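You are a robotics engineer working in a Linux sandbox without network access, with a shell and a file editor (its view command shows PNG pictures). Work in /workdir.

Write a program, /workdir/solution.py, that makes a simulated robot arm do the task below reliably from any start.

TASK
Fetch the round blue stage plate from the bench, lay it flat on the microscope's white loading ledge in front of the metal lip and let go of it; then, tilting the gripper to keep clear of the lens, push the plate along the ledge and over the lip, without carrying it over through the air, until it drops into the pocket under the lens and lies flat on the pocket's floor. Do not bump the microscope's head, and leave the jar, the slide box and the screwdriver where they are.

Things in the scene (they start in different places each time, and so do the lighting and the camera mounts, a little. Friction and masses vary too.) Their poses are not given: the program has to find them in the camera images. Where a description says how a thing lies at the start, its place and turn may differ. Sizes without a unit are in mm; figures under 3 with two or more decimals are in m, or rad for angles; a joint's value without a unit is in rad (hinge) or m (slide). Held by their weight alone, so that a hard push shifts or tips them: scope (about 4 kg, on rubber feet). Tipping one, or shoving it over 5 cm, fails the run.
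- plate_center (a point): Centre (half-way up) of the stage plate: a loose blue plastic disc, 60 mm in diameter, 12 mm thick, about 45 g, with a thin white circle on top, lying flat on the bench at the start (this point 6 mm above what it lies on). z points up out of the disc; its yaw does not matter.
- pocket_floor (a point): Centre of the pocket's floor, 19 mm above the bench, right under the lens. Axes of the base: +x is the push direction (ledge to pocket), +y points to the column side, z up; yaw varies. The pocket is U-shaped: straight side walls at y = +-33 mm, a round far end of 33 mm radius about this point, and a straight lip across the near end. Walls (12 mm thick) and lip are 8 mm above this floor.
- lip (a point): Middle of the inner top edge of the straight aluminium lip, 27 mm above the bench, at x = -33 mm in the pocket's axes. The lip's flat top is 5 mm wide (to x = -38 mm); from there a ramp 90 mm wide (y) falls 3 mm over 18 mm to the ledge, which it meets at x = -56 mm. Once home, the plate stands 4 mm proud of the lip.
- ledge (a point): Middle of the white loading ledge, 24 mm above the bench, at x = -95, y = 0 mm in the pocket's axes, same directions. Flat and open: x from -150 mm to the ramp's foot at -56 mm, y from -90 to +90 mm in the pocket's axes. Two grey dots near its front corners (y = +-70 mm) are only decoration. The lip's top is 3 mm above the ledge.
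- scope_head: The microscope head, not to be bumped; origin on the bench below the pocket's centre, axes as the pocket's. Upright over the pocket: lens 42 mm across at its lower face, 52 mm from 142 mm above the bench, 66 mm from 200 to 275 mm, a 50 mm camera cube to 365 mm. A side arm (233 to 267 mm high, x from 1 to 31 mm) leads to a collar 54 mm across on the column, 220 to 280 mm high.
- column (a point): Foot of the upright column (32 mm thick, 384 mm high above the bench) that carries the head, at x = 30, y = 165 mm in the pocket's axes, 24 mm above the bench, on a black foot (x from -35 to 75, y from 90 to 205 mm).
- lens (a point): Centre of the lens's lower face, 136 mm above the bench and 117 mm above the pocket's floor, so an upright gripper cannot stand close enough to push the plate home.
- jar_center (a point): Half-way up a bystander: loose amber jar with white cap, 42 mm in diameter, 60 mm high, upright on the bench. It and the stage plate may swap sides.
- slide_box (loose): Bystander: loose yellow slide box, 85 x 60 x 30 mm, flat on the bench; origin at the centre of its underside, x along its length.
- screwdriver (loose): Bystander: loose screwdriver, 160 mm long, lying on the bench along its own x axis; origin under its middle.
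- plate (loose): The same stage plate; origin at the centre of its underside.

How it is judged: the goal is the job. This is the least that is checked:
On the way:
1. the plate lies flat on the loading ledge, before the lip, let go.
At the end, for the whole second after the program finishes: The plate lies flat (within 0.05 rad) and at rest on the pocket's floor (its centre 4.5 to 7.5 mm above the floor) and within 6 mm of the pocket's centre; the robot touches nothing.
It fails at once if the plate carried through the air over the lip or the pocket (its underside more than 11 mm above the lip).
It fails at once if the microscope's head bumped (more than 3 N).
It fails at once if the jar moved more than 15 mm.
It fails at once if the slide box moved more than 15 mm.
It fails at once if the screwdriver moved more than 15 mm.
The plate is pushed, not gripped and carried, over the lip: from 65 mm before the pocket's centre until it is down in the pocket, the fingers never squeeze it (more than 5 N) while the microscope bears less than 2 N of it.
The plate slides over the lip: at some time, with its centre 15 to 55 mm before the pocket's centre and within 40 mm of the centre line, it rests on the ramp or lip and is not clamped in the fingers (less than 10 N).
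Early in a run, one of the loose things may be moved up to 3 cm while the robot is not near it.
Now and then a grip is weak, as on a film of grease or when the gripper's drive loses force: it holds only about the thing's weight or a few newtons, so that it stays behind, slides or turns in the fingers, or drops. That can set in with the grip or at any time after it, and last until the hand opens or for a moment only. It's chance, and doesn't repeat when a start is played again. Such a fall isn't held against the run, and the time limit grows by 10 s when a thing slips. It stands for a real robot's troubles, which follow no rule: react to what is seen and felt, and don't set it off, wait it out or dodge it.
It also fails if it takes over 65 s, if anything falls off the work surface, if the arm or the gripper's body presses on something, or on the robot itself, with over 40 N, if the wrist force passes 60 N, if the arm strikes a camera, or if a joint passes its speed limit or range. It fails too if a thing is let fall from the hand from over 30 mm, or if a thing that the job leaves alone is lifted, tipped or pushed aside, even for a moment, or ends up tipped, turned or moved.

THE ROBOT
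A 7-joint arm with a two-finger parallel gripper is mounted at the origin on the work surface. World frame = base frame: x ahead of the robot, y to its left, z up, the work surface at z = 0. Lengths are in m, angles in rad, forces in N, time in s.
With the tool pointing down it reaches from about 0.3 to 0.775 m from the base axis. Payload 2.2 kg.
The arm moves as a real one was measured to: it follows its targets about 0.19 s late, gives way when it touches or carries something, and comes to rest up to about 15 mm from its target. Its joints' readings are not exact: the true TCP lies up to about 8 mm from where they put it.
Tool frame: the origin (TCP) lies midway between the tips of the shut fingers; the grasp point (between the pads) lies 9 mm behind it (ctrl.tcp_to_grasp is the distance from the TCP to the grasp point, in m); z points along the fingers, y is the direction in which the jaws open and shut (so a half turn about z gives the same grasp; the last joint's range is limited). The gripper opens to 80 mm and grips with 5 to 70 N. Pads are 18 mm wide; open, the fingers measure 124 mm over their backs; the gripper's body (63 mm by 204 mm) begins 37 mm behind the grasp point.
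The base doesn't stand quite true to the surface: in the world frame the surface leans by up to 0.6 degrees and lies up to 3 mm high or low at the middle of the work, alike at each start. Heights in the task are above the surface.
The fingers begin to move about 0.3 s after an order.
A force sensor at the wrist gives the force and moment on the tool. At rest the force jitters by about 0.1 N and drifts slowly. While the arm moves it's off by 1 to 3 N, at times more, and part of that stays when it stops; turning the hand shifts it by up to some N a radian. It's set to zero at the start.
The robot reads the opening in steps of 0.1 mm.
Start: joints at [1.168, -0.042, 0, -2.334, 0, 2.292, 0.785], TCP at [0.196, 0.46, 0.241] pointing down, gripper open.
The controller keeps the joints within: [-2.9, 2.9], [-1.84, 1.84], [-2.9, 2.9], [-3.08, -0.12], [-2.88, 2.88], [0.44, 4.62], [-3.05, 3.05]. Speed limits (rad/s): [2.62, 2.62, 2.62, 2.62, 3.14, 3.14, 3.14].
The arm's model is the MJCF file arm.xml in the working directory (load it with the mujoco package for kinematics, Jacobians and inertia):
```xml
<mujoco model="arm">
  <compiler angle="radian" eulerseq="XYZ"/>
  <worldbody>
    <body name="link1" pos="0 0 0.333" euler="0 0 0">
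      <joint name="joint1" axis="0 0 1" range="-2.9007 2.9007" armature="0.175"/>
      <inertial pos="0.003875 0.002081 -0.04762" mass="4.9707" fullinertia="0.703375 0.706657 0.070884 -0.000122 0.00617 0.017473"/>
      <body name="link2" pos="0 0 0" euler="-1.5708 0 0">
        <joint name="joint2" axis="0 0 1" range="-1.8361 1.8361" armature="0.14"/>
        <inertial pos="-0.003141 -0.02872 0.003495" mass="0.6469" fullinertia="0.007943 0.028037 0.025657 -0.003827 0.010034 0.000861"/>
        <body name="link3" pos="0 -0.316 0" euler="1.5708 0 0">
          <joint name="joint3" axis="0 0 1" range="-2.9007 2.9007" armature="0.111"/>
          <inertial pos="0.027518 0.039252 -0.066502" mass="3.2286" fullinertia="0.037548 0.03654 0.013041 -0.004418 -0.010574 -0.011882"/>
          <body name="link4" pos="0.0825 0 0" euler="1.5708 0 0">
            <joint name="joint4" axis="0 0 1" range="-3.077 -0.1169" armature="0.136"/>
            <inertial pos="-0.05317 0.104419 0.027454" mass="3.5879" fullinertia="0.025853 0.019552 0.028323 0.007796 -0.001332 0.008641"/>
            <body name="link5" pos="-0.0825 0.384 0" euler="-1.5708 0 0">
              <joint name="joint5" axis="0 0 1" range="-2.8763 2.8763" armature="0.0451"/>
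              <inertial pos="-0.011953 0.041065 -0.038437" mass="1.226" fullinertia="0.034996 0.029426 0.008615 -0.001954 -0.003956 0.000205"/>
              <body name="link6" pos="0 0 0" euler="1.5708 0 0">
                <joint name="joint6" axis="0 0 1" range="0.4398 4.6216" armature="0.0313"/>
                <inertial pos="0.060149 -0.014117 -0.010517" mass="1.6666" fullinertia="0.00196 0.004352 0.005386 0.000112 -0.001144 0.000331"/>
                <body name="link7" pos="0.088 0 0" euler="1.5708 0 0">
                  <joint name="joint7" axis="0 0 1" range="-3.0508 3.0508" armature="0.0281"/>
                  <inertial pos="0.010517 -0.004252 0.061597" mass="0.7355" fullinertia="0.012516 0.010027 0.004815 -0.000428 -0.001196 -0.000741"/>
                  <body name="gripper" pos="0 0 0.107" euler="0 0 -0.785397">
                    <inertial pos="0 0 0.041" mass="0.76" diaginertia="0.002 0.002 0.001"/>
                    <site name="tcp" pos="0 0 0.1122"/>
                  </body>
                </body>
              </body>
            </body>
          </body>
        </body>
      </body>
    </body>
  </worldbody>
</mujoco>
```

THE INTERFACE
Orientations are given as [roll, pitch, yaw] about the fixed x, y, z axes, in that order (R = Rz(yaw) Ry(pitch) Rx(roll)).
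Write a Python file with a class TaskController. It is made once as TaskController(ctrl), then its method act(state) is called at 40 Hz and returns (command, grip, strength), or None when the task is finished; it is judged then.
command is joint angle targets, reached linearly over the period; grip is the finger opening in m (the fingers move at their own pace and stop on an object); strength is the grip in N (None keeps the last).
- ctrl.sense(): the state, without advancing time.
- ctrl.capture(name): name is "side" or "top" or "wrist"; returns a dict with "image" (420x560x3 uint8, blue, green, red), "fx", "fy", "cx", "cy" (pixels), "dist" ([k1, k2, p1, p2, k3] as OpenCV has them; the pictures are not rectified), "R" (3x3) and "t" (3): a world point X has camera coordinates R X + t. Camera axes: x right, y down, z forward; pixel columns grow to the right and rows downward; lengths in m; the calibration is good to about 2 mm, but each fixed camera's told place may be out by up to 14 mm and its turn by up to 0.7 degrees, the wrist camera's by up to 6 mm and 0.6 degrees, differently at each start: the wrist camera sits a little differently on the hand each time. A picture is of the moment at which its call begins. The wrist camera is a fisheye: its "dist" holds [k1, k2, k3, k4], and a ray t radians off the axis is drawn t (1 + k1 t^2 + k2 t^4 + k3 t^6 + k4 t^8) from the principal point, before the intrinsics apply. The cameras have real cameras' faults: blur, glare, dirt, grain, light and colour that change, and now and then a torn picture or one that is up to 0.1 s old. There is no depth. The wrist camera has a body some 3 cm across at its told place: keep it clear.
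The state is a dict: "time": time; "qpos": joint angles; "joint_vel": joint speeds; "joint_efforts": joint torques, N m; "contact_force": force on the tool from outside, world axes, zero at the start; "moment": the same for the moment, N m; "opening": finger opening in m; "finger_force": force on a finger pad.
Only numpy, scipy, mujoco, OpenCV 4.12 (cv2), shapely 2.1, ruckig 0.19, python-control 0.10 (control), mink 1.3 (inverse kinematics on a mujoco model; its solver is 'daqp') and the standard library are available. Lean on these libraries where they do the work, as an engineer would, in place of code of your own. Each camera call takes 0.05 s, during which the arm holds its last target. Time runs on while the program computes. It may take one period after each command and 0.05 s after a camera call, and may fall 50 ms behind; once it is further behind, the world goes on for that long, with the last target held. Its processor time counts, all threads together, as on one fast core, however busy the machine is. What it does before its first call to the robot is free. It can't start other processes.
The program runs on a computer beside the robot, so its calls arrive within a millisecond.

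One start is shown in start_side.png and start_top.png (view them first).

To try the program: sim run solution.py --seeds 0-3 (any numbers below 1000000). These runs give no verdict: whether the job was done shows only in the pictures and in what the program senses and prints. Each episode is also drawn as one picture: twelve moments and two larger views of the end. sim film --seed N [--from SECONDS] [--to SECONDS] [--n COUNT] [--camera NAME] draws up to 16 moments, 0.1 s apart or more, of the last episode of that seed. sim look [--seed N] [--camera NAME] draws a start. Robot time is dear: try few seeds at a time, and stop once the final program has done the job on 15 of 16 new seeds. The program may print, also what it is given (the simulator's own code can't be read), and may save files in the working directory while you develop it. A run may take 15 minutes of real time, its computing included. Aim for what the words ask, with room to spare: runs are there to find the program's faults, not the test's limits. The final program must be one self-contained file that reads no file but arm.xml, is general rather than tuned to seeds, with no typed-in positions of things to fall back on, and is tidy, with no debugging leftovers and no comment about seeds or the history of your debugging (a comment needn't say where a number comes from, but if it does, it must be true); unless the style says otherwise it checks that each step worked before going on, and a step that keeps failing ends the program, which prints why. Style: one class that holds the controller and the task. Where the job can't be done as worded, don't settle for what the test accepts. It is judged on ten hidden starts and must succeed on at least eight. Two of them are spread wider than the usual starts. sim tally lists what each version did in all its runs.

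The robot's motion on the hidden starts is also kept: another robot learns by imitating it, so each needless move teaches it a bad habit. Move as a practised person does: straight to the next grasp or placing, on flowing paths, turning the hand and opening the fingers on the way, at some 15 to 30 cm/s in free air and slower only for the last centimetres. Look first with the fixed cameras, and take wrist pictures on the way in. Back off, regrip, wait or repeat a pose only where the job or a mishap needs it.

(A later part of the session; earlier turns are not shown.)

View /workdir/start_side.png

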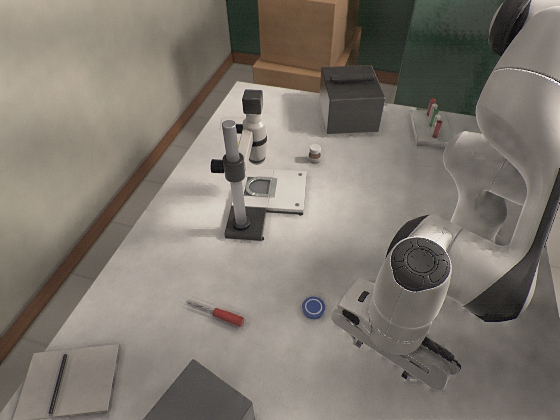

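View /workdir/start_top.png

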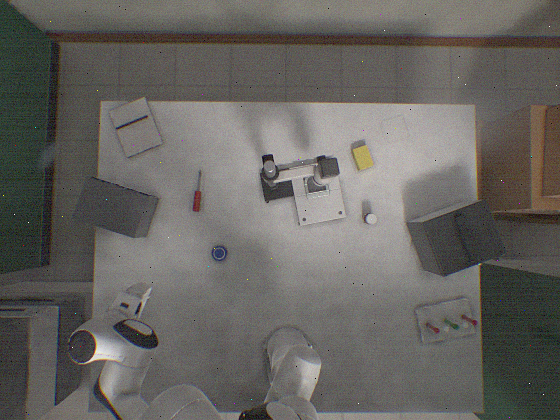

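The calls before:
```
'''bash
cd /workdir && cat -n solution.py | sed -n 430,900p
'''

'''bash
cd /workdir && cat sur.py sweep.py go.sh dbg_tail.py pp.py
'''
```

```text
   430	    @staticmethod
   431	    def timetable(poses, speed, creep):
   432	        """For each pose of a path, the time at which it is passed and the length still to go."""
   433	        steps = np.diff(poses, axis=0)
   434	        steps[:, 3] -= np.diff(np.arctan2(poses[:, 1], poses[:, 0]))  # what the last joint has to turn
   435	        seconds = np.column_stack([np.linalg.norm(steps[:, :3], axis=1) / speed, steps[:, 3:] / TURN_SPEEDS])
   436	        lengths = speed * np.linalg.norm(seconds, ord=4, axis=1) + 1e-9
   437	        done = np.cumsum(lengths) - lengths / 2
   438	        left = lengths.sum() - done
   439	        speeds = np.sqrt(ACCELERATION * np.minimum(2 * done, left)).clip(None, speed)
   440	        if creep:
   441	            speeds = np.minimum(speeds, np.sqrt(CREEP ** 2 + ACCELERATION * (left - creep).clip(0.0)))
   442	        return np.append(0.0, np.cumsum(lengths / speeds)), np.append(left + lengths / 2, 0.0)
   443	
   444	    def wait(self, limit, until):
   445	        end = self.state["time"] + limit
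   446	        while self.state["time"] < end and not until():
   447	            yield
   448	
   449	    def touch_guard(self, end, frame, threshold):
   450	        """A test for upward force, armed over the pose end and keenest in the last slow stretch."""
   451	        readings = deque(maxlen=16)
   452	
   453	        def touched():
   454	            readings.append(self.force[2])
   455	            distance = np.linalg.norm(self.to_frame(frame(), self.measured_pose())[:3] - end[:3])
   456	            return distance < 0.035 and self.force[2] - np.median(readings) > (threshold if distance < 0.01 else 7.0)
   457	        return touched
   458	
   459	    def halt(self):
   460	        """Stop where the hand is; in contact, also stop pressing."""
   461	        if np.linalg.norm(self.rate[:3]) < 0.1:
   462	            self.goal[:3] = self.measured_pose()[:3]
   463	
   464	    def tool_pose(self, q):
   465	        self.data.qpos[:] = q
   466	        mujoco.mj_kinematics(self.model, self.data)
   467	        return self.data.site_xpos[0].copy(), self.data.site_xmat[0].reshape(3, 3) @ self.turn(self.skew)
   468	
   469	    @staticmethod
   470	    def turn(vector):
   471	        return Rotation.from_rotvec(vector).as_matrix()
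   472	
   473	    def measured_pose(self):
   474	        return np.append(self.tool_pose(self.state["qpos"])[0], self.pose[3:])
   475	
   476	    def start_servo(self, state):
   477	        q = np.array(state["qpos"])
   478	        point, rotation = self.tool_pose(q)
   479	        self.goal = np.append(point, [np.arctan2(-rotation[1, 0], -rotation[0, 0]), 0.0, 0.0])
   480	        self.pose, self.rate = self.goal.copy(), np.zeros(6)
   481	        self.arm.update(q)
   482	        self.history = deque([(state["time"], q)], maxlen=12)
   483	        self.joint_rate, self.error, self.integral = np.zeros((3, 7))
   484	        self.force = np.zeros(3)
   485	        self.next_look, self.looking, self.last_look_pose = 0.0, False, self.pose.copy()
   486	
   487	    def servo(self):
   488	        """Joint targets that make the soft, lagging arm follow the goal pose closely."""
   489	        now, q = self.state["time"], self.state["qpos"]
   490	        then, previous = self.history[-1]
   491	        dt = np.clip(now - then, PERIOD, 4 * PERIOD)
   492	        self.force += 0.5 * (self.state["contact_force"] - self.force)
   493	        for _ in range(round(dt / 0.005)):
   494	            self.rate += 0.005 * (22.0 ** 2 * (self.goal - self.pose) - 2 * 22.0 * self.rate)
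   495	            self.pose += 0.005 * self.rate
   496	        self.skew += 3.0 * dt * (self.scope.x[5:] - self.skew)
   497	        wanted = self.solve_ik(self.pose, dt)
   498	        rate = (wanted - previous) / dt
   499	        acceleration = (rate - self.joint_rate) / dt
   500	        self.joint_rate = rate
   501	        self.history.append((now, wanted))
   502	
   503	        jacobian = self.arm.get_frame_jacobian("tcp", "site")
   504	        stiffness = np.diag(JOINT_STIFFNESS) + jacobian.T * TOOL_STIFFNESS @ jacobian
   505	        damping = np.diag(JOINT_DAMPING) + jacobian.T * TOOL_DAMPING @ jacobian
   506	        times, joints = zip(*self.history)
   507	        error = np.array([np.interp(now - SERVO_DELAY, times, column) for column in np.transpose(joints)]) - q
   508	        change, self.error = (error - self.error) / dt, error
   509	        self.integral = np.clip(self.integral + INTEGRAL_GAIN * dt * error, -0.025, 0.025)
   510	        torque = (damping @ rate + self.inertia(wanted) @ (acceleration + RATE_GAIN * change)
   511	                  + JOINT_FRICTION * np.tanh((rate + 2.0 * error) / 0.015))
   512	        command = wanted + np.linalg.solve(stiffness, torque) + POSITION_GAIN * error + self.integral
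   513	        if self.looking and now + PERIOD >= self.next_look:
   514	            command += rate * PERIOD  # the target stands still while a picture is taken
   515	        return np.clip(command, self.model.jnt_range[:, 0] + 0.02, self.model.jnt_range[:, 1] - 0.02)
   516	
   517	    def inertia(self, q):
   518	        self.data.qpos[:] = q
   519	        mujoco.mj_forward(self.model, self.data)
   520	        columns = np.zeros((7, 7))
   521	        for column, unit in zip(columns, np.eye(7)):
   522	            mujoco.mj_mulM(self.model, self.data, column, unit)
   523	        return columns
   524	
   525	    def solve_ik(self, pose, dt):
   526	        self.reach.set_target(mink.SE3.from_rotation_and_translation(
   527	            mink.SO3.from_matrix(self.hand_rotation(pose) @ self.turn(-self.skew)), pose[:3]))
   528	        posture = self.arm.q
   529	        posture[2], posture[4] = 0.0, pose[5]
   530	        self.posture.set_target(posture)
   531	        rate = mink.solve_ik(self.arm, [self.reach, self.posture], dt, "daqp", 1e-4, limits=self.limits)
   532	        self.arm.integrate_inplace(rate, dt)
   533	        return self.arm.q
   534	
   535	    # ---------------------------------------------------------------- cameras
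   536	
   537	    def capture(self, name):
   538	        """A picture with its camera's pose; view.late is that pose a typical timing error earlier."""
   539	        before = self.ctrl.sense()
   540	        view = SimpleNamespace(**self.ctrl.capture(name))
   541	        self.state = self.ctrl.sense()
   542	        view.late = view
   543	        if name == "wrist":
   544	            point, rotation = self.tool_pose(before["qpos"])
   545	            view = self.moved(self.remounted(view, self.mount), point, point, rotation @ self.turn(self.skew) @ rotation.T)
   546	            view.point, view.rotation = point, rotation
   547	            earlier_point, earlier_rotation = self.tool_pose(before["qpos"] - 0.015 * before["joint_vel"])
   548	            view.late = self.moved(view, point, earlier_point, earlier_rotation @ rotation.T)
   549	        return view
   550	
   551	    def remounted(self, view, mount):
   552	        turn = self.turn(mount[3:])
   553	        return SimpleNamespace(**{**vars(view), "R": turn @ view.R, "t": turn @ view.t + mount[:3]})
   554	
   555	    @staticmethod
   556	    def moved(view, point, new_point, turn):
   557	        """The wrist view with the hand turned about its TCP at point and taken to new_point."""
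   558	        return SimpleNamespace(**{**vars(view), "R": view.R @ turn.T, "t": view.t + view.R @ (point - new_point @ turn)})
   559	
   560	    @staticmethod
   561	    def project(view, points):
   562	        x, y, z = np.moveaxis(points @ view.R.T + view.t, -1, 0)
   563	        if len(view.dist) == 4:
   564	            radius = np.hypot(x, y) + 1e-12
   565	            angle = np.minimum(np.arctan2(radius, z), 1.7)
   566	            scale = angle * np.polyval([*view.dist[::-1], 1.0], angle ** 2) / radius
   567	            u, v = x * scale, y * scale
   568	        else:
   569	            k1, k2, p1, p2, k3 = view.dist
   570	            x, y = x / z, y / z
   571	            square = x * x + y * y
   572	            scale = np.polyval([k3, k2, k1, 1.0], square)
   573	            u = x * scale + 2 * p1 * x * y + p2 * (square + 2 * x * x)
   574	            v = y * scale + 2 * p2 * x * y + p1 * (square + 2 * y * y)
   575	        return np.stack([view.fx * u + view.cx, view.fy * v + view.cy], -1)
   576	
   577	    def rectify(self, view, centre, half_size, step):
   578	        """The picture as it falls on the level plane through centre, and each pixel's world point."""
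   579	        xs, ys = (np.arange(-half, half + step / 2, step) for half in np.broadcast_to(half_size, 2))
   580	        points = centre + np.stack(np.broadcast_arrays(xs[:, None], ys, 0.0), -1)
   581	        pixels = self.project(view, points).astype(np.float32)
   582	        return cv2.remap(view.image, pixels, None, cv2.INTER_LINEAR).astype(np.float32), points
   583	
   584	    def rectify_bench(self, view, height, step):
   585	        """The part of the bench in front of the arm."""
   586	        return self.rectify(view, np.array([0.5, 0.0, height]), (0.32, 0.62), step)
   587	
   588	    @staticmethod
   589	    def correct(estimate, predict, measured, noise, view):
   590	        """Iterated Kalman update with predict(x, view). False if the measurement is implausible."""
   591	        x = estimate.x
   592	        for _ in range(3):
   593	            expected = predict(x, view)
   594	            slope = np.transpose([(predict(x + 1e-5 * unit, view) - expected) / 1e-5 for unit in np.eye(len(x))])
   595	            timing = predict(x, view.late) - expected
   596	            spread = slope @ estimate.cov @ slope.T + noise + np.outer(timing, timing)
   597	            innovation = measured - expected + slope @ (x - estimate.x)
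   598	            gain = estimate.cov @ np.linalg.solve(spread, slope).T
   599	            x = estimate.x + gain @ innovation
   600	        if innovation @ np.linalg.solve(spread, innovation) > 16.0:
   601	            return False
   602	        estimate.x, estimate.cov = x, estimate.cov - gain @ slope @ estimate.cov
   603	        return True
   604	
   605	    @staticmethod
   606	    def distrust(estimate):
   607	        """After a contradiction, go part of the way back to the first doubt, and never beyond it."""
   608	        estimate.cov = estimate.cov + 0.3 * (estimate.first_cov - estimate.cov)
   609	        estimate.seen = -np.inf
   610	
   611	    # ---------------------------------------------------------------- first look
   612	
   613	    def survey(self):
   614	        """Find the scope, the plate and the clutter, and calibrate the wrist camera."""
   615	        for attempt in range(TRIES):
   616	            views = [self.capture("top"), self.capture("side")]
   617	            scopes = self.agreed([self.spot_scope(view) for view in views])
   618	            plates = self.agreed([self.spot_plate(view) for view in views])
   619	            if min(len(scopes), len(plates)) >= (2 if attempt == 0 else 1):
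   620	                break
   621	        else:
   622	            raise RuntimeError("the fixed cameras do not show the scope and the plate")
   623	        self.scope = self.new_estimate([*np.mean(scopes, axis=0), 0.0, *USUAL_SKEW],
   624	                                       [0.015, 0.015, 0.006, 0.012, 0.006, 0.006, 0.006, 0.010])
   625	        self.plate = self.new_plate(np.mean(plates, axis=0))
   626	        self.clutter = self.spot_clutter(views[0], plates[0], scopes[0])
   627	        if not any(self.calibrate(self.capture("wrist")) for _ in range(TRIES)):
   628	            raise RuntimeError("the wrist camera does not show the fingertips")
   629	
   630	    @staticmethod
   631	    def agreed(sightings):
   632	        """The sightings that agree with the first there is."""
   633	        found = [sighting for sighting in sightings if sighting is not None]
   634	        return [sighting for sighting in found if np.abs(sighting - found[0]).max() < 0.06]
   635	
   636	    @staticmethod
   637	    def new_estimate(x, doubts, **extras):
   638	        cov = np.diag(doubts) ** 2
   639	        return SimpleNamespace(x=np.array(x), cov=cov, first_cov=cov, seen=-np.inf, **extras)
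   640	
   641	    def new_plate(self, top):
   642	        return self.new_estimate(top, [0.02] * 3, normal=UP[:3], ringed=False)
   643	
   644	    def spot_scope(self, view):
   645	        """The scope's frame: a pair of dots with a light ledge and a black foot in the right places."""
   646	        step = 0.002
   647	        image, points = self.rectify(view, np.array([0.55, 0.0, LEDGE_Z]), (0.3, 0.42), step)
   648	        shade = np.log(image.mean(-1) + 8.0)
   649	        dots, marks = self.find_dots(shade, points, step)
   650	        ledge = np.array([[x, y, 0.0] for x in (-0.12, -0.10, -0.08) for y in (-0.05, 0.0, 0.05)])
   651	        foot = np.array([[x, y, 0.0] for x in (-0.025, -0.015, -0.005) for y in (0.105, 0.12, 0.135)])
   652	
   653	        def shade_at(frame, samples):
   654	            cells = np.rint((self.from_frame(frame, samples) - points[0, 0])[:, :2] / step).astype(int)
   655	            return np.median(shade[tuple(cells.clip(0, np.array(shade.shape) - 1).T)])
   656	
   657	        best, best_score = None, 0.0
   658	        spans = np.linalg.norm(dots[:, None] - dots, axis=-1)
   659	        for i, j in np.argwhere(np.abs(spans - (DOTS[0, 1] - DOTS[1, 1])) < 0.007):
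   660	            across = dots[i] - dots[j]
   661	            frame = np.append((dots[i] + dots[j]) / 2, np.arctan2(-across[0], across[1]))
   662	            frame[:3] = self.from_frame(frame, -DOTS.mean(0))
   663	            contrast = shade_at(frame, ledge) - shade_at(frame, foot)
   664	            score = min(contrast, 0.8) + marks[i] + marks[j]
   665	            if contrast > 0.25 and score > best_score:
   666	                best, best_score = frame, score
   667	        return best
   668	
   669	    @staticmethod
   670	    def find_dots(shade, points, step):
   671	        """Centres and scores of dot-sized circles, found by their rims because their faces can glare."""
   672	        smooth = cv2.GaussianBlur(shade, (0, 0), 0.8)
   673	        slopes = np.array([cv2.Sobel(smooth, -1, 0, 1), cv2.Sobel(smooth, -1, 1, 0)])
   674	        steepness = np.hypot(*slopes)
   675	        slopes /= steepness + 2.0 * np.median(steepness) + 0.04
   676	        reach = round(1.6 * DOT_RADIUS / step)
   677	        spokes = np.mgrid[-reach:reach + 1, -reach:reach + 1]
   678	        radii = np.hypot(*spokes) + 1e-9
   679	        rim = np.exp(-0.5 * ((radii - DOT_RADIUS / step) / 0.8) ** 2)
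   680	        sectors = np.floor(np.arctan2(*spokes) / (np.pi / 4) + 0.5) % 8
   681	        fits = []
   682	        for sector in range(8):
   683	            arc = rim * (sectors == sector) / rim[sectors == sector].sum()
   684	            fits.append(sum(cv2.filter2D(slope, -1, arc * spoke / radii) for slope, spoke in zip(slopes, spokes)))
   685	        mean = np.mean(fits, axis=0)
   686	        score = np.min(fits, axis=0)  # the rim must show all round
   687	        peaks = np.argwhere((score > 0.28) & (score == cv2.dilate(score, np.ones(rim.shape))))
   688	        peaks = peaks[np.all((peaks >= reach) & (peaks < np.array(shade.shape) - reach), axis=1)]
   689	        peaks = peaks[np.argsort(-score[tuple(peaks.T)])][:20]
   690	        centres = []
   691	        for i, j in peaks:
   692	            window = np.s_[i - 3:i + 4, j - 3:j + 4]
   693	            weight = (mean[window] - 0.8 * mean[window].max()).clip(0.0)
   694	            centres.append(np.tensordot(weight, points[window], 2) / weight.sum())
   695	        return np.reshape(centres, (-1, 3)), score[tuple(peaks.T)]
   696	
   697	    @staticmethod
   698	    def find_blue(image, view, step):
   699	        """The filled outline of the bluest patch of the plate's size, or None."""
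   700	        def blueness(pixels):
   701	            return np.log((pixels[..., 0] + 6.0) / ((pixels[..., 1] + pixels[..., 2]) / 2 + 6.0))
   702	
   703	        cast = np.median(blueness(view.image[60:330:6, 120:440:6].astype(np.float32)))
   704	        blue = blueness(cv2.GaussianBlur(image, (0, 0), 1.0)) - cast
   705	        blue[image.max(-1) == 0] = 0.0
   706	        broad = cv2.blur(blue, (round(0.04 / step),) * 2)
   707	        _, peak, _, centre = cv2.minMaxLoc(broad)
   708	        if peak < 0.1:
   709	            return None
   710	        near = cv2.circle(np.zeros(blue.shape, np.uint8), centre, round(0.06 / step), 1, -1)
   711	        mask = cv2.morphologyEx(near * (blue > 0.25 * peak + 0.03), cv2.MORPH_OPEN, np.ones((3, 3)))
   712	        mask = cv2.morphologyEx(mask, cv2.MORPH_CLOSE, np.ones((round(0.008 / step) | 1,) * 2))
   713	        contours, _ = cv2.findContours(mask, cv2.RETR_EXTERNAL, cv2.CHAIN_APPROX_SIMPLE)
   714	        hull = max((cv2.convexHull(contour) for contour in contours), key=cv2.contourArea, default=None)
   715	        if hull is None or not 0.35 < cv2.contourArea(hull) * step ** 2 / (np.pi * PLATE_RADIUS ** 2) < 3.0:
   716	            return None
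   717	        return cv2.fillConvexPoly(np.zeros_like(mask), hull, 1)
   718	
   719	    def spot_plate(self, view, height=PLATE_HEIGHT):
   720	        """The rough place of the plate's top, taking it to be at the given height."""
   721	        image, points = self.rectify_bench(view, height, 0.003)
   722	        outline = self.find_blue(image, view, 0.003)
   723	        return None if outline is None else points[outline > 0].mean(0)
   724	
   725	    def spot_clutter(self, view, plate, scope):
   726	        """Rows [x, y, strength, tall] of the sharp edges of things other than the plate and the scope."""
   727	        step = 0.004
   728	        image, points = self.rectify_bench(view, 0.0, step)
   729	        image = cv2.GaussianBlur(cv2.medianBlur(image, 3), (0, 0), 0.8)
   730	        shade = np.log(image.mean(-1) + 8.0)
   731	        edge = np.hypot(cv2.Sobel(shade, -1, 1, 0), cv2.Sobel(shade, -1, 0, 1)) / 8
   732	        warmth = np.log((image[..., 2] + 8.0) / (image[..., 0] + 8.0))
   733	        low = (warmth - np.median(warmth) > 0.4).astype(np.uint8)  # the screwdriver and the slide box
   734	        tall = cv2.dilate(low, np.ones((9, 9))) == 0
   735	        known = np.linalg.norm(points[..., :2] - plate[:2], axis=-1) < PLATE_RADIUS + 0.017
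   736	        local = self.to_frame(scope, points)
   737	        for lower, upper in SCOPE_BOXES[:2, :, :2]:
   738	            known |= np.all((local[..., :2] > lower - 0.025) & (local[..., :2] < upper + 0.025), axis=-1)
   739	        keep = (edge > 0.04) & ~known
   740	        strength = (edge[keep] / 0.12).clip(0.0, 1.0) ** 2
   741	        return np.column_stack([points[keep, :2] + (self.plate.x - plate)[:2], strength, tall[keep]])
   742	
   743	    def calibrate(self, view):
   744	        """Correct the wrist camera's told pose by where it shows the two finger pads."""
   745	        point, rotation = view.point, view.rotation
   746	        grey = cv2.GaussianBlur(view.image.mean(-1, dtype=np.float32), (0, 0), 0.8)
   747	        slopes = [cv2.Sobel(grey, -1, 1, 0), cv2.Sobel(grey, -1, 0, 1)]
   748	        shifts = np.stack(np.meshgrid(*[np.arange(-18.0, 18.1, 0.5)] * 2), -1).reshape(-1, 1, 2)
   749	        pads, measured = [], []
   750	        for side in (-1.0, 1.0):
   751	            corners = point + (PAD_OUTLINE + [0.0, self.state["opening"] / 2, 0.0]) * [1.0, side, 1.0] @ rotation.T
   752	            pixels = self.project(view, corners)
   753	            samples = np.linspace(pixels[:-1], pixels[1:], 10)[1:-1].reshape(-1, 2)
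   754	            along = np.tile(np.diff(pixels, axis=0), (8, 1))
   755	            outward = side * along[:, ::-1] * [-1.0, 1.0] / np.linalg.norm(along, axis=1, keepdims=True)
   756	            where = (samples + shifts).astype(np.float32)
   757	            rise = sum(cv2.remap(slope, where, None, cv2.INTER_LINEAR) * outward[:, k] for k, slope in enumerate(slopes))
   758	            score = np.sqrt(rise.clip(0.0)).mean(1)
   759	            weight = (score - 0.95 * score.max()).clip(0.0)
   760	            pads.append(corners.mean(0))
   761	            measured.append(self.project(view, pads[-1]) + weight @ shifts[:, 0] / weight.sum())
   762	        mount = SimpleNamespace(x=np.zeros(6), cov=np.diag(np.repeat([0.0025, 0.004], 3)) ** 2)
   763	        view.late = view
   764	        found = self.correct(mount, lambda x, v: self.project(self.remounted(v, x), np.array(pads)).ravel(),
   765	                             np.ravel(measured), 0.4 ** 2 * np.eye(4), view)
   766	        self.mount = mount.x
   767	        return found
   768	
   769	    # ---------------------------------------------------------------- wrist pictures on the way
   770	
   771	    def look(self, watch):
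   772	        """Take a wrist picture. The arm's reading errors change as it moves, so old sightings count less."""
   773	        change = self.pose - self.last_look_pose
   774	        travel = np.linalg.norm(change[:3]) + 0.2 * np.linalg.norm(change[3:])
   775	        self.last_look_pose = self.pose.copy()
   776	        self.plate.cov = self.plate.cov + travel * 0.008 ** 2 * np.eye(3)
   777	        self.scope.cov = self.scope.cov + travel * np.diag(np.repeat([0.006, 0.004, 0.008], [3, 2, 3])) ** 2
   778	        watch(self.capture("wrist"))
   779	        self.next_look = self.state["time"] + (0.22 if np.linalg.norm(self.rate[:3]) > 0.2 else 0.12)
   780	
   781	    def watch_both(self, view):
   782	        self.watch_plate(view)
   783	        self.watch_scope(view)
   784	
   785	    def watch_scope(self, view):
   786	        """Correct the scope's frame and the hand's skew by the dots that are in plain sight."""
   787	        left, right = (self.sight_dot(view, k) for k in range(2))
   788	        for pair in product(left, right):
   789	            if self.correct_scope(view, pair):
   790	                self.scope.seen = self.state["time"]
   791	                return
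   792	        clear = [dots[0] for dots in (left, right) if dots and dots[0].mark > 0.55]
   793	        if clear and (len(clear) == 2 or not self.correct_scope(view, clear)):
   794	            self.distrust(self.scope)
   795	
   796	    def dots_in_world(self, x):
   797	        return self.from_frame(x[:4], DOTS + np.outer(DOTS[:, 1], [0.0, 0.0, x[4]]))
   798	
   799	    def sight_dot(self, view, index):
   800	        """The two likeliest sightings of one of the dots, best first."""
   801	        dot = self.dots_in_world(self.scope.x)[index]
   802	        ray = view.R @ dot + view.t
   803	        distance = np.linalg.norm(ray)
   804	        off_axis = np.arccos(ray[2] / distance)
   805	        if not 0.085 < distance < 0.38 or off_axis > 1.0:
   806	            return []
   807	        reach = min(0.022 + 2.5 * np.sqrt(np.trace(self.scope.cov[:3, :3])), 0.06)
   808	        image, points = self.rectify(view, dot, reach, 0.001)
   809	        noise = 0.3 + 0.0003 * view.fx / distance + 5.0 * off_axis ** 4
   810	        return [SimpleNamespace(index=index, pixel=self.project(view, centre), mark=mark, noise=noise)
   811	                for centre, mark in zip(*self.find_dots(np.log(image.mean(-1) + 8.0), points, 0.001))
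   812	                if not self.hidden(view, centre)][:2]
   813	
   814	    def correct_scope(self, view, dots):
   815	        def predict(x, view):
   816	            turned = self.moved(view, view.point, view.point, self.turn(view.rotation @ (x[5:] - self.skew)))
   817	            return self.project(turned, self.dots_in_world(x)[[dot.index for dot in dots]]).ravel()
   818	
   819	        noise = np.diag(np.repeat([dot.noise for dot in dots], 2)) ** 2
   820	        return self.correct(self.scope, predict, np.ravel([dot.pixel for dot in dots]), noise, view)
   821	
   822	    def hidden(self, view, point):
   823	        """Whether the hand or the plate stands between the wrist camera and a point."""
   824	        eye, target, plate = (np.array([-view.R.T @ view.t, point, self.plate.x]) - view.point) @ view.rotation
   825	        ray = (target - eye) / np.linalg.norm(target - eye)
   826	        fingers = FINGER_BALLS + np.outer(np.sign(FINGER_BALLS[:, 1]), [0, (self.state["opening"] - OPEN) / 2, 0, 0])
   827	        plate = (self.held.top if self.held else plate) + [0.0, 0.0, PLATE_HEIGHT / 2]
   828	        balls = np.vstack([fingers, [*plate, PLATE_RADIUS]])
   829	        behind_body = np.cross(ray, BODY_EDGE - eye)[1] > 0.0
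   830	        return behind_body or np.any(np.linalg.norm(np.cross(balls[:, :3] - eye, ray), axis=1) < balls[:, 3] + 0.006)
   831	
   832	    def watch_plate(self, view):
   833	        sight = self.measure_plate(view, self.plate.x)
   834	        if sight is None:
   835	            return
   836	        measured = view.R @ sight.top + view.t
   837	        distance = np.linalg.norm(measured)
   838	        noise = (sight.aside * distance) ** 2 * np.eye(3) + (sight.along * distance) ** 2 * np.outer(measured, measured)
   839	        if self.correct(self.plate, lambda x, v: v.R @ x + v.t, measured, noise, view):
   840	            self.plate.seen = self.state["time"]
   841	            if sight.ringed:
   842	                self.plate.normal, self.plate.ringed = sight.normal, True
   843	        else:
   844	            self.distrust(self.plate)
   845	
   846	    def watch_load(self, view):
   847	        """Follow the scope, and the plate in case it slides or turns in the fingers."""
   848	        self.watch_scope(view)
   849	        point, rotation = view.point, view.rotation
   850	        sight = self.measure_plate(view, point + rotation @ self.held.top)
   851	        if sight is not None and sight.ringed and np.linalg.norm(sight.top - point) < 0.02:
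   852	            self.held.top += 0.6 * ((sight.top - point) @ rotation - self.held.top)
   853	            self.held.normal += 0.6 * (sight.normal @ rotation - self.held.normal)
   854	
   855	    def measure_plate(self, view, expected):
   856	        """The plate's top and normal from its white circle, else its top from its outline; None if unseen."""
   857	        eye = -view.R.T @ view.t
   858	        if np.linalg.norm(expected - eye) > 0.42:
   859	            return None
   860	        step = 0.001
   861	        image, points = self.rectify(view, expected, 0.085, step)
   862	        ring = self.find_ring(image, points, eye, step)
   863	        if ring is not None:
   864	            return SimpleNamespace(top=ring[0], normal=ring[1], ringed=True, aside=0.003, along=0.06)
   865	        outline = self.find_blue(image, view, step)
   866	        if outline is None:
   867	            return None
   868	        edges = cv2.Canny(cv2.GaussianBlur(image[..., 2], (0, 0), 0.8).astype(np.uint8), 10, 20, L2gradient=True) > 0
   869	        edges &= cv2.dilate(outline, np.ones((5, 5))) > cv2.erode(outline, np.ones((3, 3)))
   870	        top = self.fit_outline(eye, points[edges]) if edges.sum() > 100 else None
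   871	        return None if top is None else SimpleNamespace(top=top, ringed=False, aside=0.01, along=0.2)
   872	
   873	    @staticmethod
   874	    def fit_outline(eye, points):
   875	        """The top of the level disc of the plate's size that the rays through points graze, or None."""
   876	        slopes = (points - eye)[:, :2] / (eye[2] - points[:, 2:])
   877	
   878	        def residuals(top):
   879	            entries = eye[:2] + slopes * (eye[2] - top[2]) - top[:2]
   880	            depths = (-np.sum(entries * slopes, axis=1) / np.sum(slopes ** 2, axis=1)).clip(0.0, PLATE_HEIGHT)
   881	            return np.linalg.norm(entries + slopes * depths[:, None], axis=1) - PLATE_RADIUS
   882	
   883	        fit = least_squares(residuals, points.mean(0), loss="soft_l1", f_scale=0.0005, x_scale=0.01, max_nfev=20, ftol=1e-3)
   884	        return fit.x if np.mean(np.abs(fit.fun) < 0.0015) > 0.75 else None
   885	
   886	    def find_ring(self, image, points, eye, step):
   887	        """Centre and normal of the plate's white circle, or None. Works on contrast, so also in deep shade."""
   888	        shade = np.log(cv2.GaussianBlur(image[..., 1:].mean(-1), (0, 0), 0.7) + 8.0)
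   889	        ridge = cv2.morphologyEx(shade, cv2.MORPH_TOPHAT, np.ones((9, 9)))
   890	        radius = round(RING_RADIUS / step)
   891	        band = cv2.circle(np.zeros((2 * radius + 13,) * 2, np.float32), (radius + 6,) * 2, radius, 1.0, 6)
   892	        match = cv2.filter2D(np.sqrt(ridge), -1, cv2.GaussianBlur(band, (0, 0), 1.5), borderType=cv2.BORDER_CONSTANT)
   893	        guess = points[np.unravel_index(match.argmax(), match.shape)]
   894	        off_ring = np.abs(np.linalg.norm(points - guess, axis=-1) - RING_RADIUS)
   895	        bright = np.percentile(ridge[off_ring < 0.005], 85)
   896	        chosen = (off_ring < 0.007) & (ridge > 0.25 * bright)
   897	        if bright < 0.12 or chosen.sum() < 100:
   898	            return None
   899	        return self.fit_ring(eye, points[chosen], ridge[chosen].clip(0.0, bright) / bright, guess)
   900
```

```text
"""stand-in arm + perfect perception, to check planning, IK and the servo"""
import sys;from solution import *
from pl import plot
np.set_printoptions(precision=2,suppress=True,linewidth=170)
class Arm:
    def __init__(s,rng):
        s.m=mujoco.MjModel.from_xml_path('arm.xml');s.m.opt.gravity[:]=0;s.m.opt.timestep=.001;s.d=mujoco.MjData(s.m)
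        s.m.dof_frictionloss[:]=JOINT_FRICTION*rng.uniform(.75,1.3,7);s.m.dof_solimp[:,:2]=.999;s.m.dof_solref[:,0]=.004
        s.d.qpos[:]=[1.168,-.042,0,-2.334,0,2.292,.785];s.cmd=s.d.qpos.copy();s.buf=deque([s.cmd]*60,maxlen=60);s.b=np.array([.1,-.15,.1,-.35,-.1,0,0])
        s.op=.08;s.g=.08
    def adv(s,c,T):
        n=round(T/.001);c0=s.cmd
        for i in range(n):
            s.buf.append(c0+(c-c0)*(i+1)/n);mujoco.mj_step1(s.m,s.d);J=np.zeros((6,7));mujoco.mj_jacSite(s.m,s.d,J[:3],J[3:],0)
            K=np.diag([34.6,40,58,23.6,37.7,25.8,16])+J.T*np.repeat([300,6.5],3)@J;D=np.diag([4.5,8.5,8.6,4.9,4.8,2.1,2])+J.T*np.repeat([23,1.1],3)@J
            s.d.qfrc_applied[:]=K@(s.buf[0]-s.d.qpos)-D@s.d.qvel-s.b;mujoco.mj_step2(s.m,s.d)
        s.cmd=c
    def sense(s):
        z=s.d.site_xpos[0][2]
        return dict(time=s.d.time,qpos=s.d.qpos.copy(),joint_vel=s.d.qvel.copy(),contact_force=np.array([0,0,s.f(z)]),opening=s.op,finger_force=20.)
def trial(S,P,seed=0,fn=None,quiet=False):
    a=Arm(np.random.default_rng(seed));ph=['pick']
    class C(TaskController):
        def survey(s):
            s.scope=SimpleNamespace(x=np.array([*S[:2],0,S[2],0.,0,0,0]),cov=np.eye(8),seen=1e9);s.plate=s.new_plate(np.array([*P,.012]));s.clutter=np.zeros((0,4))
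        def new_plate(s,t):r=super().new_plate(t);r.seen=1e9;r.ringed=True;return r
        def capture(s,n):a.adv(a.cmd,.05);s.state=a.sense()
        def watch_plate(s,v):pass
        def watch_scope(s,v):pass
        def watch_load(s,v):pass
        def say(s,t):pass
        def push(s,x):ph.append(a.d.time);yield from super().push(x)
        def plate_home(s):return True
    c=C(a);a.f=lambda z:5. if c.held is not None and z<.027 and np.linalg.norm(a.d.site_xpos[0][:2]-P)>.05 else 0.;L=[]
    while (r:=c.act(a.sense())) is not None:
        a.op=.06 if r[1]==0 else r[1];a.adv(r[0],.025)
        ts,js=zip(*c.history);qr=np.array([np.interp(a.d.time-SERVO_DELAY,ts,x) for x in np.transpose(js)])
        p=c.tool_pose(a.d.qpos)[0];L.append((a.d.time,a.d.qpos.copy(),a.d.qvel.copy(),1e3*(p-c.tool_pose(qr)[0]),c.to_frame(c.scope_frame(),p),c.scope_clearance(c.measured_pose()[None],BODY_BALLS[6:])[0],np.linalg.norm(c.tool_pose(js[-1])[0]-c.pose[:3])))
    t,q,v,e,p,cl,ik=map(np.array,zip(*L));k=(t>ph[1]+.3)&(p[:,2]<.036)&(t<t[(p[:,0]*(t>ph[1])-(t<=ph[1])).argmax()])
    if quiet:return np.r_[e.std(0),abs(e).max(),abs(e[k]).max(0)]
    print(S,P,'T %.1f'%t[-1],'vmax',abs(v).max(0),'lim %.2f'%np.minimum(q-a.m.jnt_range[:,0],a.m.jnt_range[:,1]-q).min(),'emax',abs(e).max(0),'push',abs(e[k]).max(0),'clear %.3f ik %.4f'%(cl.min(),ik.max()))
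    if fn:plot(t,[('q',q),('v',v),('e',e),('speed',np.linalg.norm(np.gradient(p,t,axis=0),axis=1)),('z',p[:,2].clip(0,.09))],fn)
if __name__=='__main__':
    trial((.65,.04,.26),(.48,.3),0,'z2.png')
    for i,(S,P) in enumerate([((.53,0,0),(.47,.27)),((.5,0,0),(.4,-.3)),((.53,-.15,.3),(.4,.3)),((.52,-.18,.4),(.36,-.42)),((.52,.18,-.4),(.52,-.4)),((.72,-.18,.4),(.53,.4)),((.72,.18,.4),(.4,-.2)),((.53,-.15,-.3),(.55,-.35)),((.53,.12,.3),(.5,.42))]):trial(S,P,i)
from solution import *
import time
from multiprocessing import Pool
np.set_printoptions(precision=3,suppress=True,linewidth=170)
def f(i):
    r=np.random.default_rng(i);c=TaskController(None)
    while 1:
        S=np.round(r.uniform([.51,-.18,-.38],[.71,.18,.38]),3);P=np.round([r.uniform(.32,.57),r.choice([-1,1])*r.uniform(.15,.48)],3)
        l=c.to_frame(np.array([*S[:2],0,S[2]]),[*P,0])
        if min(np.linalg.norm(np.maximum(b[0]-l,l-b[1]).clip(0)) for b in SCOPE_BOXES[:2])>.07:break
    c.state=dict(time=0,qpos=np.array([1.168,-.042,0,-2.334,0,2.292,.785]),opening=.08);c.start_servo(c.state)
    c.scope=c.new_estimate([*S[:2],0,S[2],0,0,0,0],[1]*8);c.plate=c.new_plate(np.array([*P,.012]));c.clutter=np.zeros((0,4));out=[]
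    def mv(path,frame,*a,**k):out.append(c.from_frame(frame(),path));yield
    c.move=mv;t=time.process_time()
    try:
        next(c.pick());t1=time.process_time();c.goal=out[0][-1];c.held=SimpleNamespace(top=np.array([0,0,-.009]),normal=np.array([0,0,-1.]));next(c.place())
    except RuntimeError as e:return [*S,*P,*[-1]*9]
    t2=time.process_time();a,b=out;b=b[:100]
    loc=c.to_frame(c.scope_frame(),b[:,:3]);over=np.min([np.linalg.norm(np.maximum(B[0]-loc,loc-B[1]).clip(0)[:,:2],axis=1) for B in SCOPE_BOXES[:2]],0)<.05
    over&=np.linalg.norm(loc[:,:2]-loc[-1,:2],axis=1)>.03;over&=np.linalg.norm(loc[:,:2]-loc[0,:2],axis=1)>.02
    return [*S,*P,c.scope_clearance(a,BODY_BALLS).min(),c.scope_clearance(a[-1:],BODY_BALLS).min(),c.scope_clearance(b,BODY_BALLS).min(),c.scope_clearance(a,FINGER_BALLS).min(),(loc[over,2]-.027).min(),min(np.hypot(*a[:,:2].T).min(),np.hypot(*b[:,:2].T).min()),t1-t,t2-t1,np.linalg.norm(np.diff(b[:,:3],axis=0),axis=1).sum()]
with Pool(4) as p:R=np.array(p.map(f,range(600)))
print('pick graspend carry fingers under radius t t len');print(np.percentile(R[:,5:],[0,1,5,50,99],axis=0))
print(R[np.argsort(R[:,[5,7]].min(1))][:12])
cat solution.py dbg_tail.py $2 > dbg.py; sim run dbg.py --seeds $1 2>&1 | grep -v -e drawn -e printed: | sed 's/peaks.*: {/{/'

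import pickle as _pk, time as _tm
_Base=TaskController
class TaskController(_Base):
    def __init__(s,ctrl):
        super().__init__(ctrl); s._log=[]; s._ims=[]; s._ev=[]
    def capture(s,name):
        q=s.ctrl.sense();v=super().capture(name); v.q=q['qpos'];v.qd=q['joint_vel'];v.skew=s.skew.copy(); s._view=v
        if name!='wrist' or not s._log: s._ims.append(dict(name=name,view=vars(v)|{'late':None},t=s.state['time']))
        return v
    def measure_plate(s,v,e):
        s._sight=super().measure_plate(v,e); return s._sight
    def look(s,w):
        s._sight=None;t=_tm.process_time();super().look(w);t=_tm.process_time()-t
        s._ims.append(dict(name='wrist',view=vars(s._view)|{'late':None},t=s.state['time'],cpu=t,w=w.__name__,scope=s.scope.x.copy(),sok=s.scope.seen==s.state['time'],plate=s.plate.x.copy(),pok=s.plate.seen==s.state['time'],sight=s._sight and vars(s._sight),held=s.held and s.held.top.copy()))
    def move(s,*a,**k):
        t=s.state['time'];r=yield from super().move(*a,**k)
        s._ev.append((round(t,2),round(s.state['time'],2),r));return r
    def act(s,st):
        try: r=super().act(st)
        except Exception:
            import traceback;traceback.print_exc();r=None
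        if r is not None: s._log.append(dict(st=s.state,cmd=r[0],grip=r[1],ref=s.history[-1][1],pose=s.pose.copy(),scope=s.scope.x.copy()))
        else:
            for i in s._ims:i['view']['image']=cv2.imencode('.jpg',i['view']['image'],[cv2.IMWRITE_JPEG_QUALITY,98,cv2.IMWRITE_JPEG_SAMPLING_FACTOR,cv2.IMWRITE_JPEG_SAMPLING_FACTOR_444])[1]
            f='data/run_%d.pkl'%int(_tm.time()*1000);_pk.dump(dict(log=s._log,ims=s._ims,ev=s._ev,mount=s.mount),open(f,'wb'))
            np.set_printoptions(precision=1,suppress=True)
            print(f,s._ev);print('final',s.plate_in_scope()*1e3,s.to_frame(np.r_[0,0,0,s.scope.x[3]],s.plate.normal)[:2]*1e3,'skew',s.scope.x[4:]*1e3,'scope',s.scope.x[:4]*1e3)
        return r
from an import *
xs=np.arange(-140,-28,.5);A={k:[] for k in('z','zref','Fx','Fz','ff','y')}
for f in sys.argv[1:]:
    D=pickle.load(open(f,'rb'))
    if len(D['ev'])<5:continue
    t0,t1,_=D['ev'][-2];L=[l for l in D['log'] if t0<=l['st']['time']<=t1+.1]
    P=np.array([c.to_frame(l['scope'][:4],c.tool_pose(l['st']['qpos'])[0]) for l in L])*1e3
    Q=np.array([c.to_frame(l['scope'][:4],l['pose'][:3]) for l in L])*1e3
    F=np.array([c.to_frame(np.r_[0,0,0,l['scope'][3]],l['st']['contact_force']) for l in L]);F-=F[:30].mean(0)
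    F=np.array([np.convolve(x,np.ones(3)/3,'same') for x in F.T]).T
    I=lambda y:np.interp(xs,np.maximum.accumulate(P[:,0]),y)
    A['z'].append(I(P[:,2]));A['zref'].append(np.interp(xs,Q[:,0],Q[:,2]));A['Fx'].append(I(F[:,0]));A['Fz'].append(I(F[:,2]));A['ff'].append(I([l['st']['finger_force'] for l in L]));A['y'].append(I(P[:,1]))
plot(xs/10,[(k,np.array(v).T) for k,v in A.items() if k!='zref'],'z.png')
```

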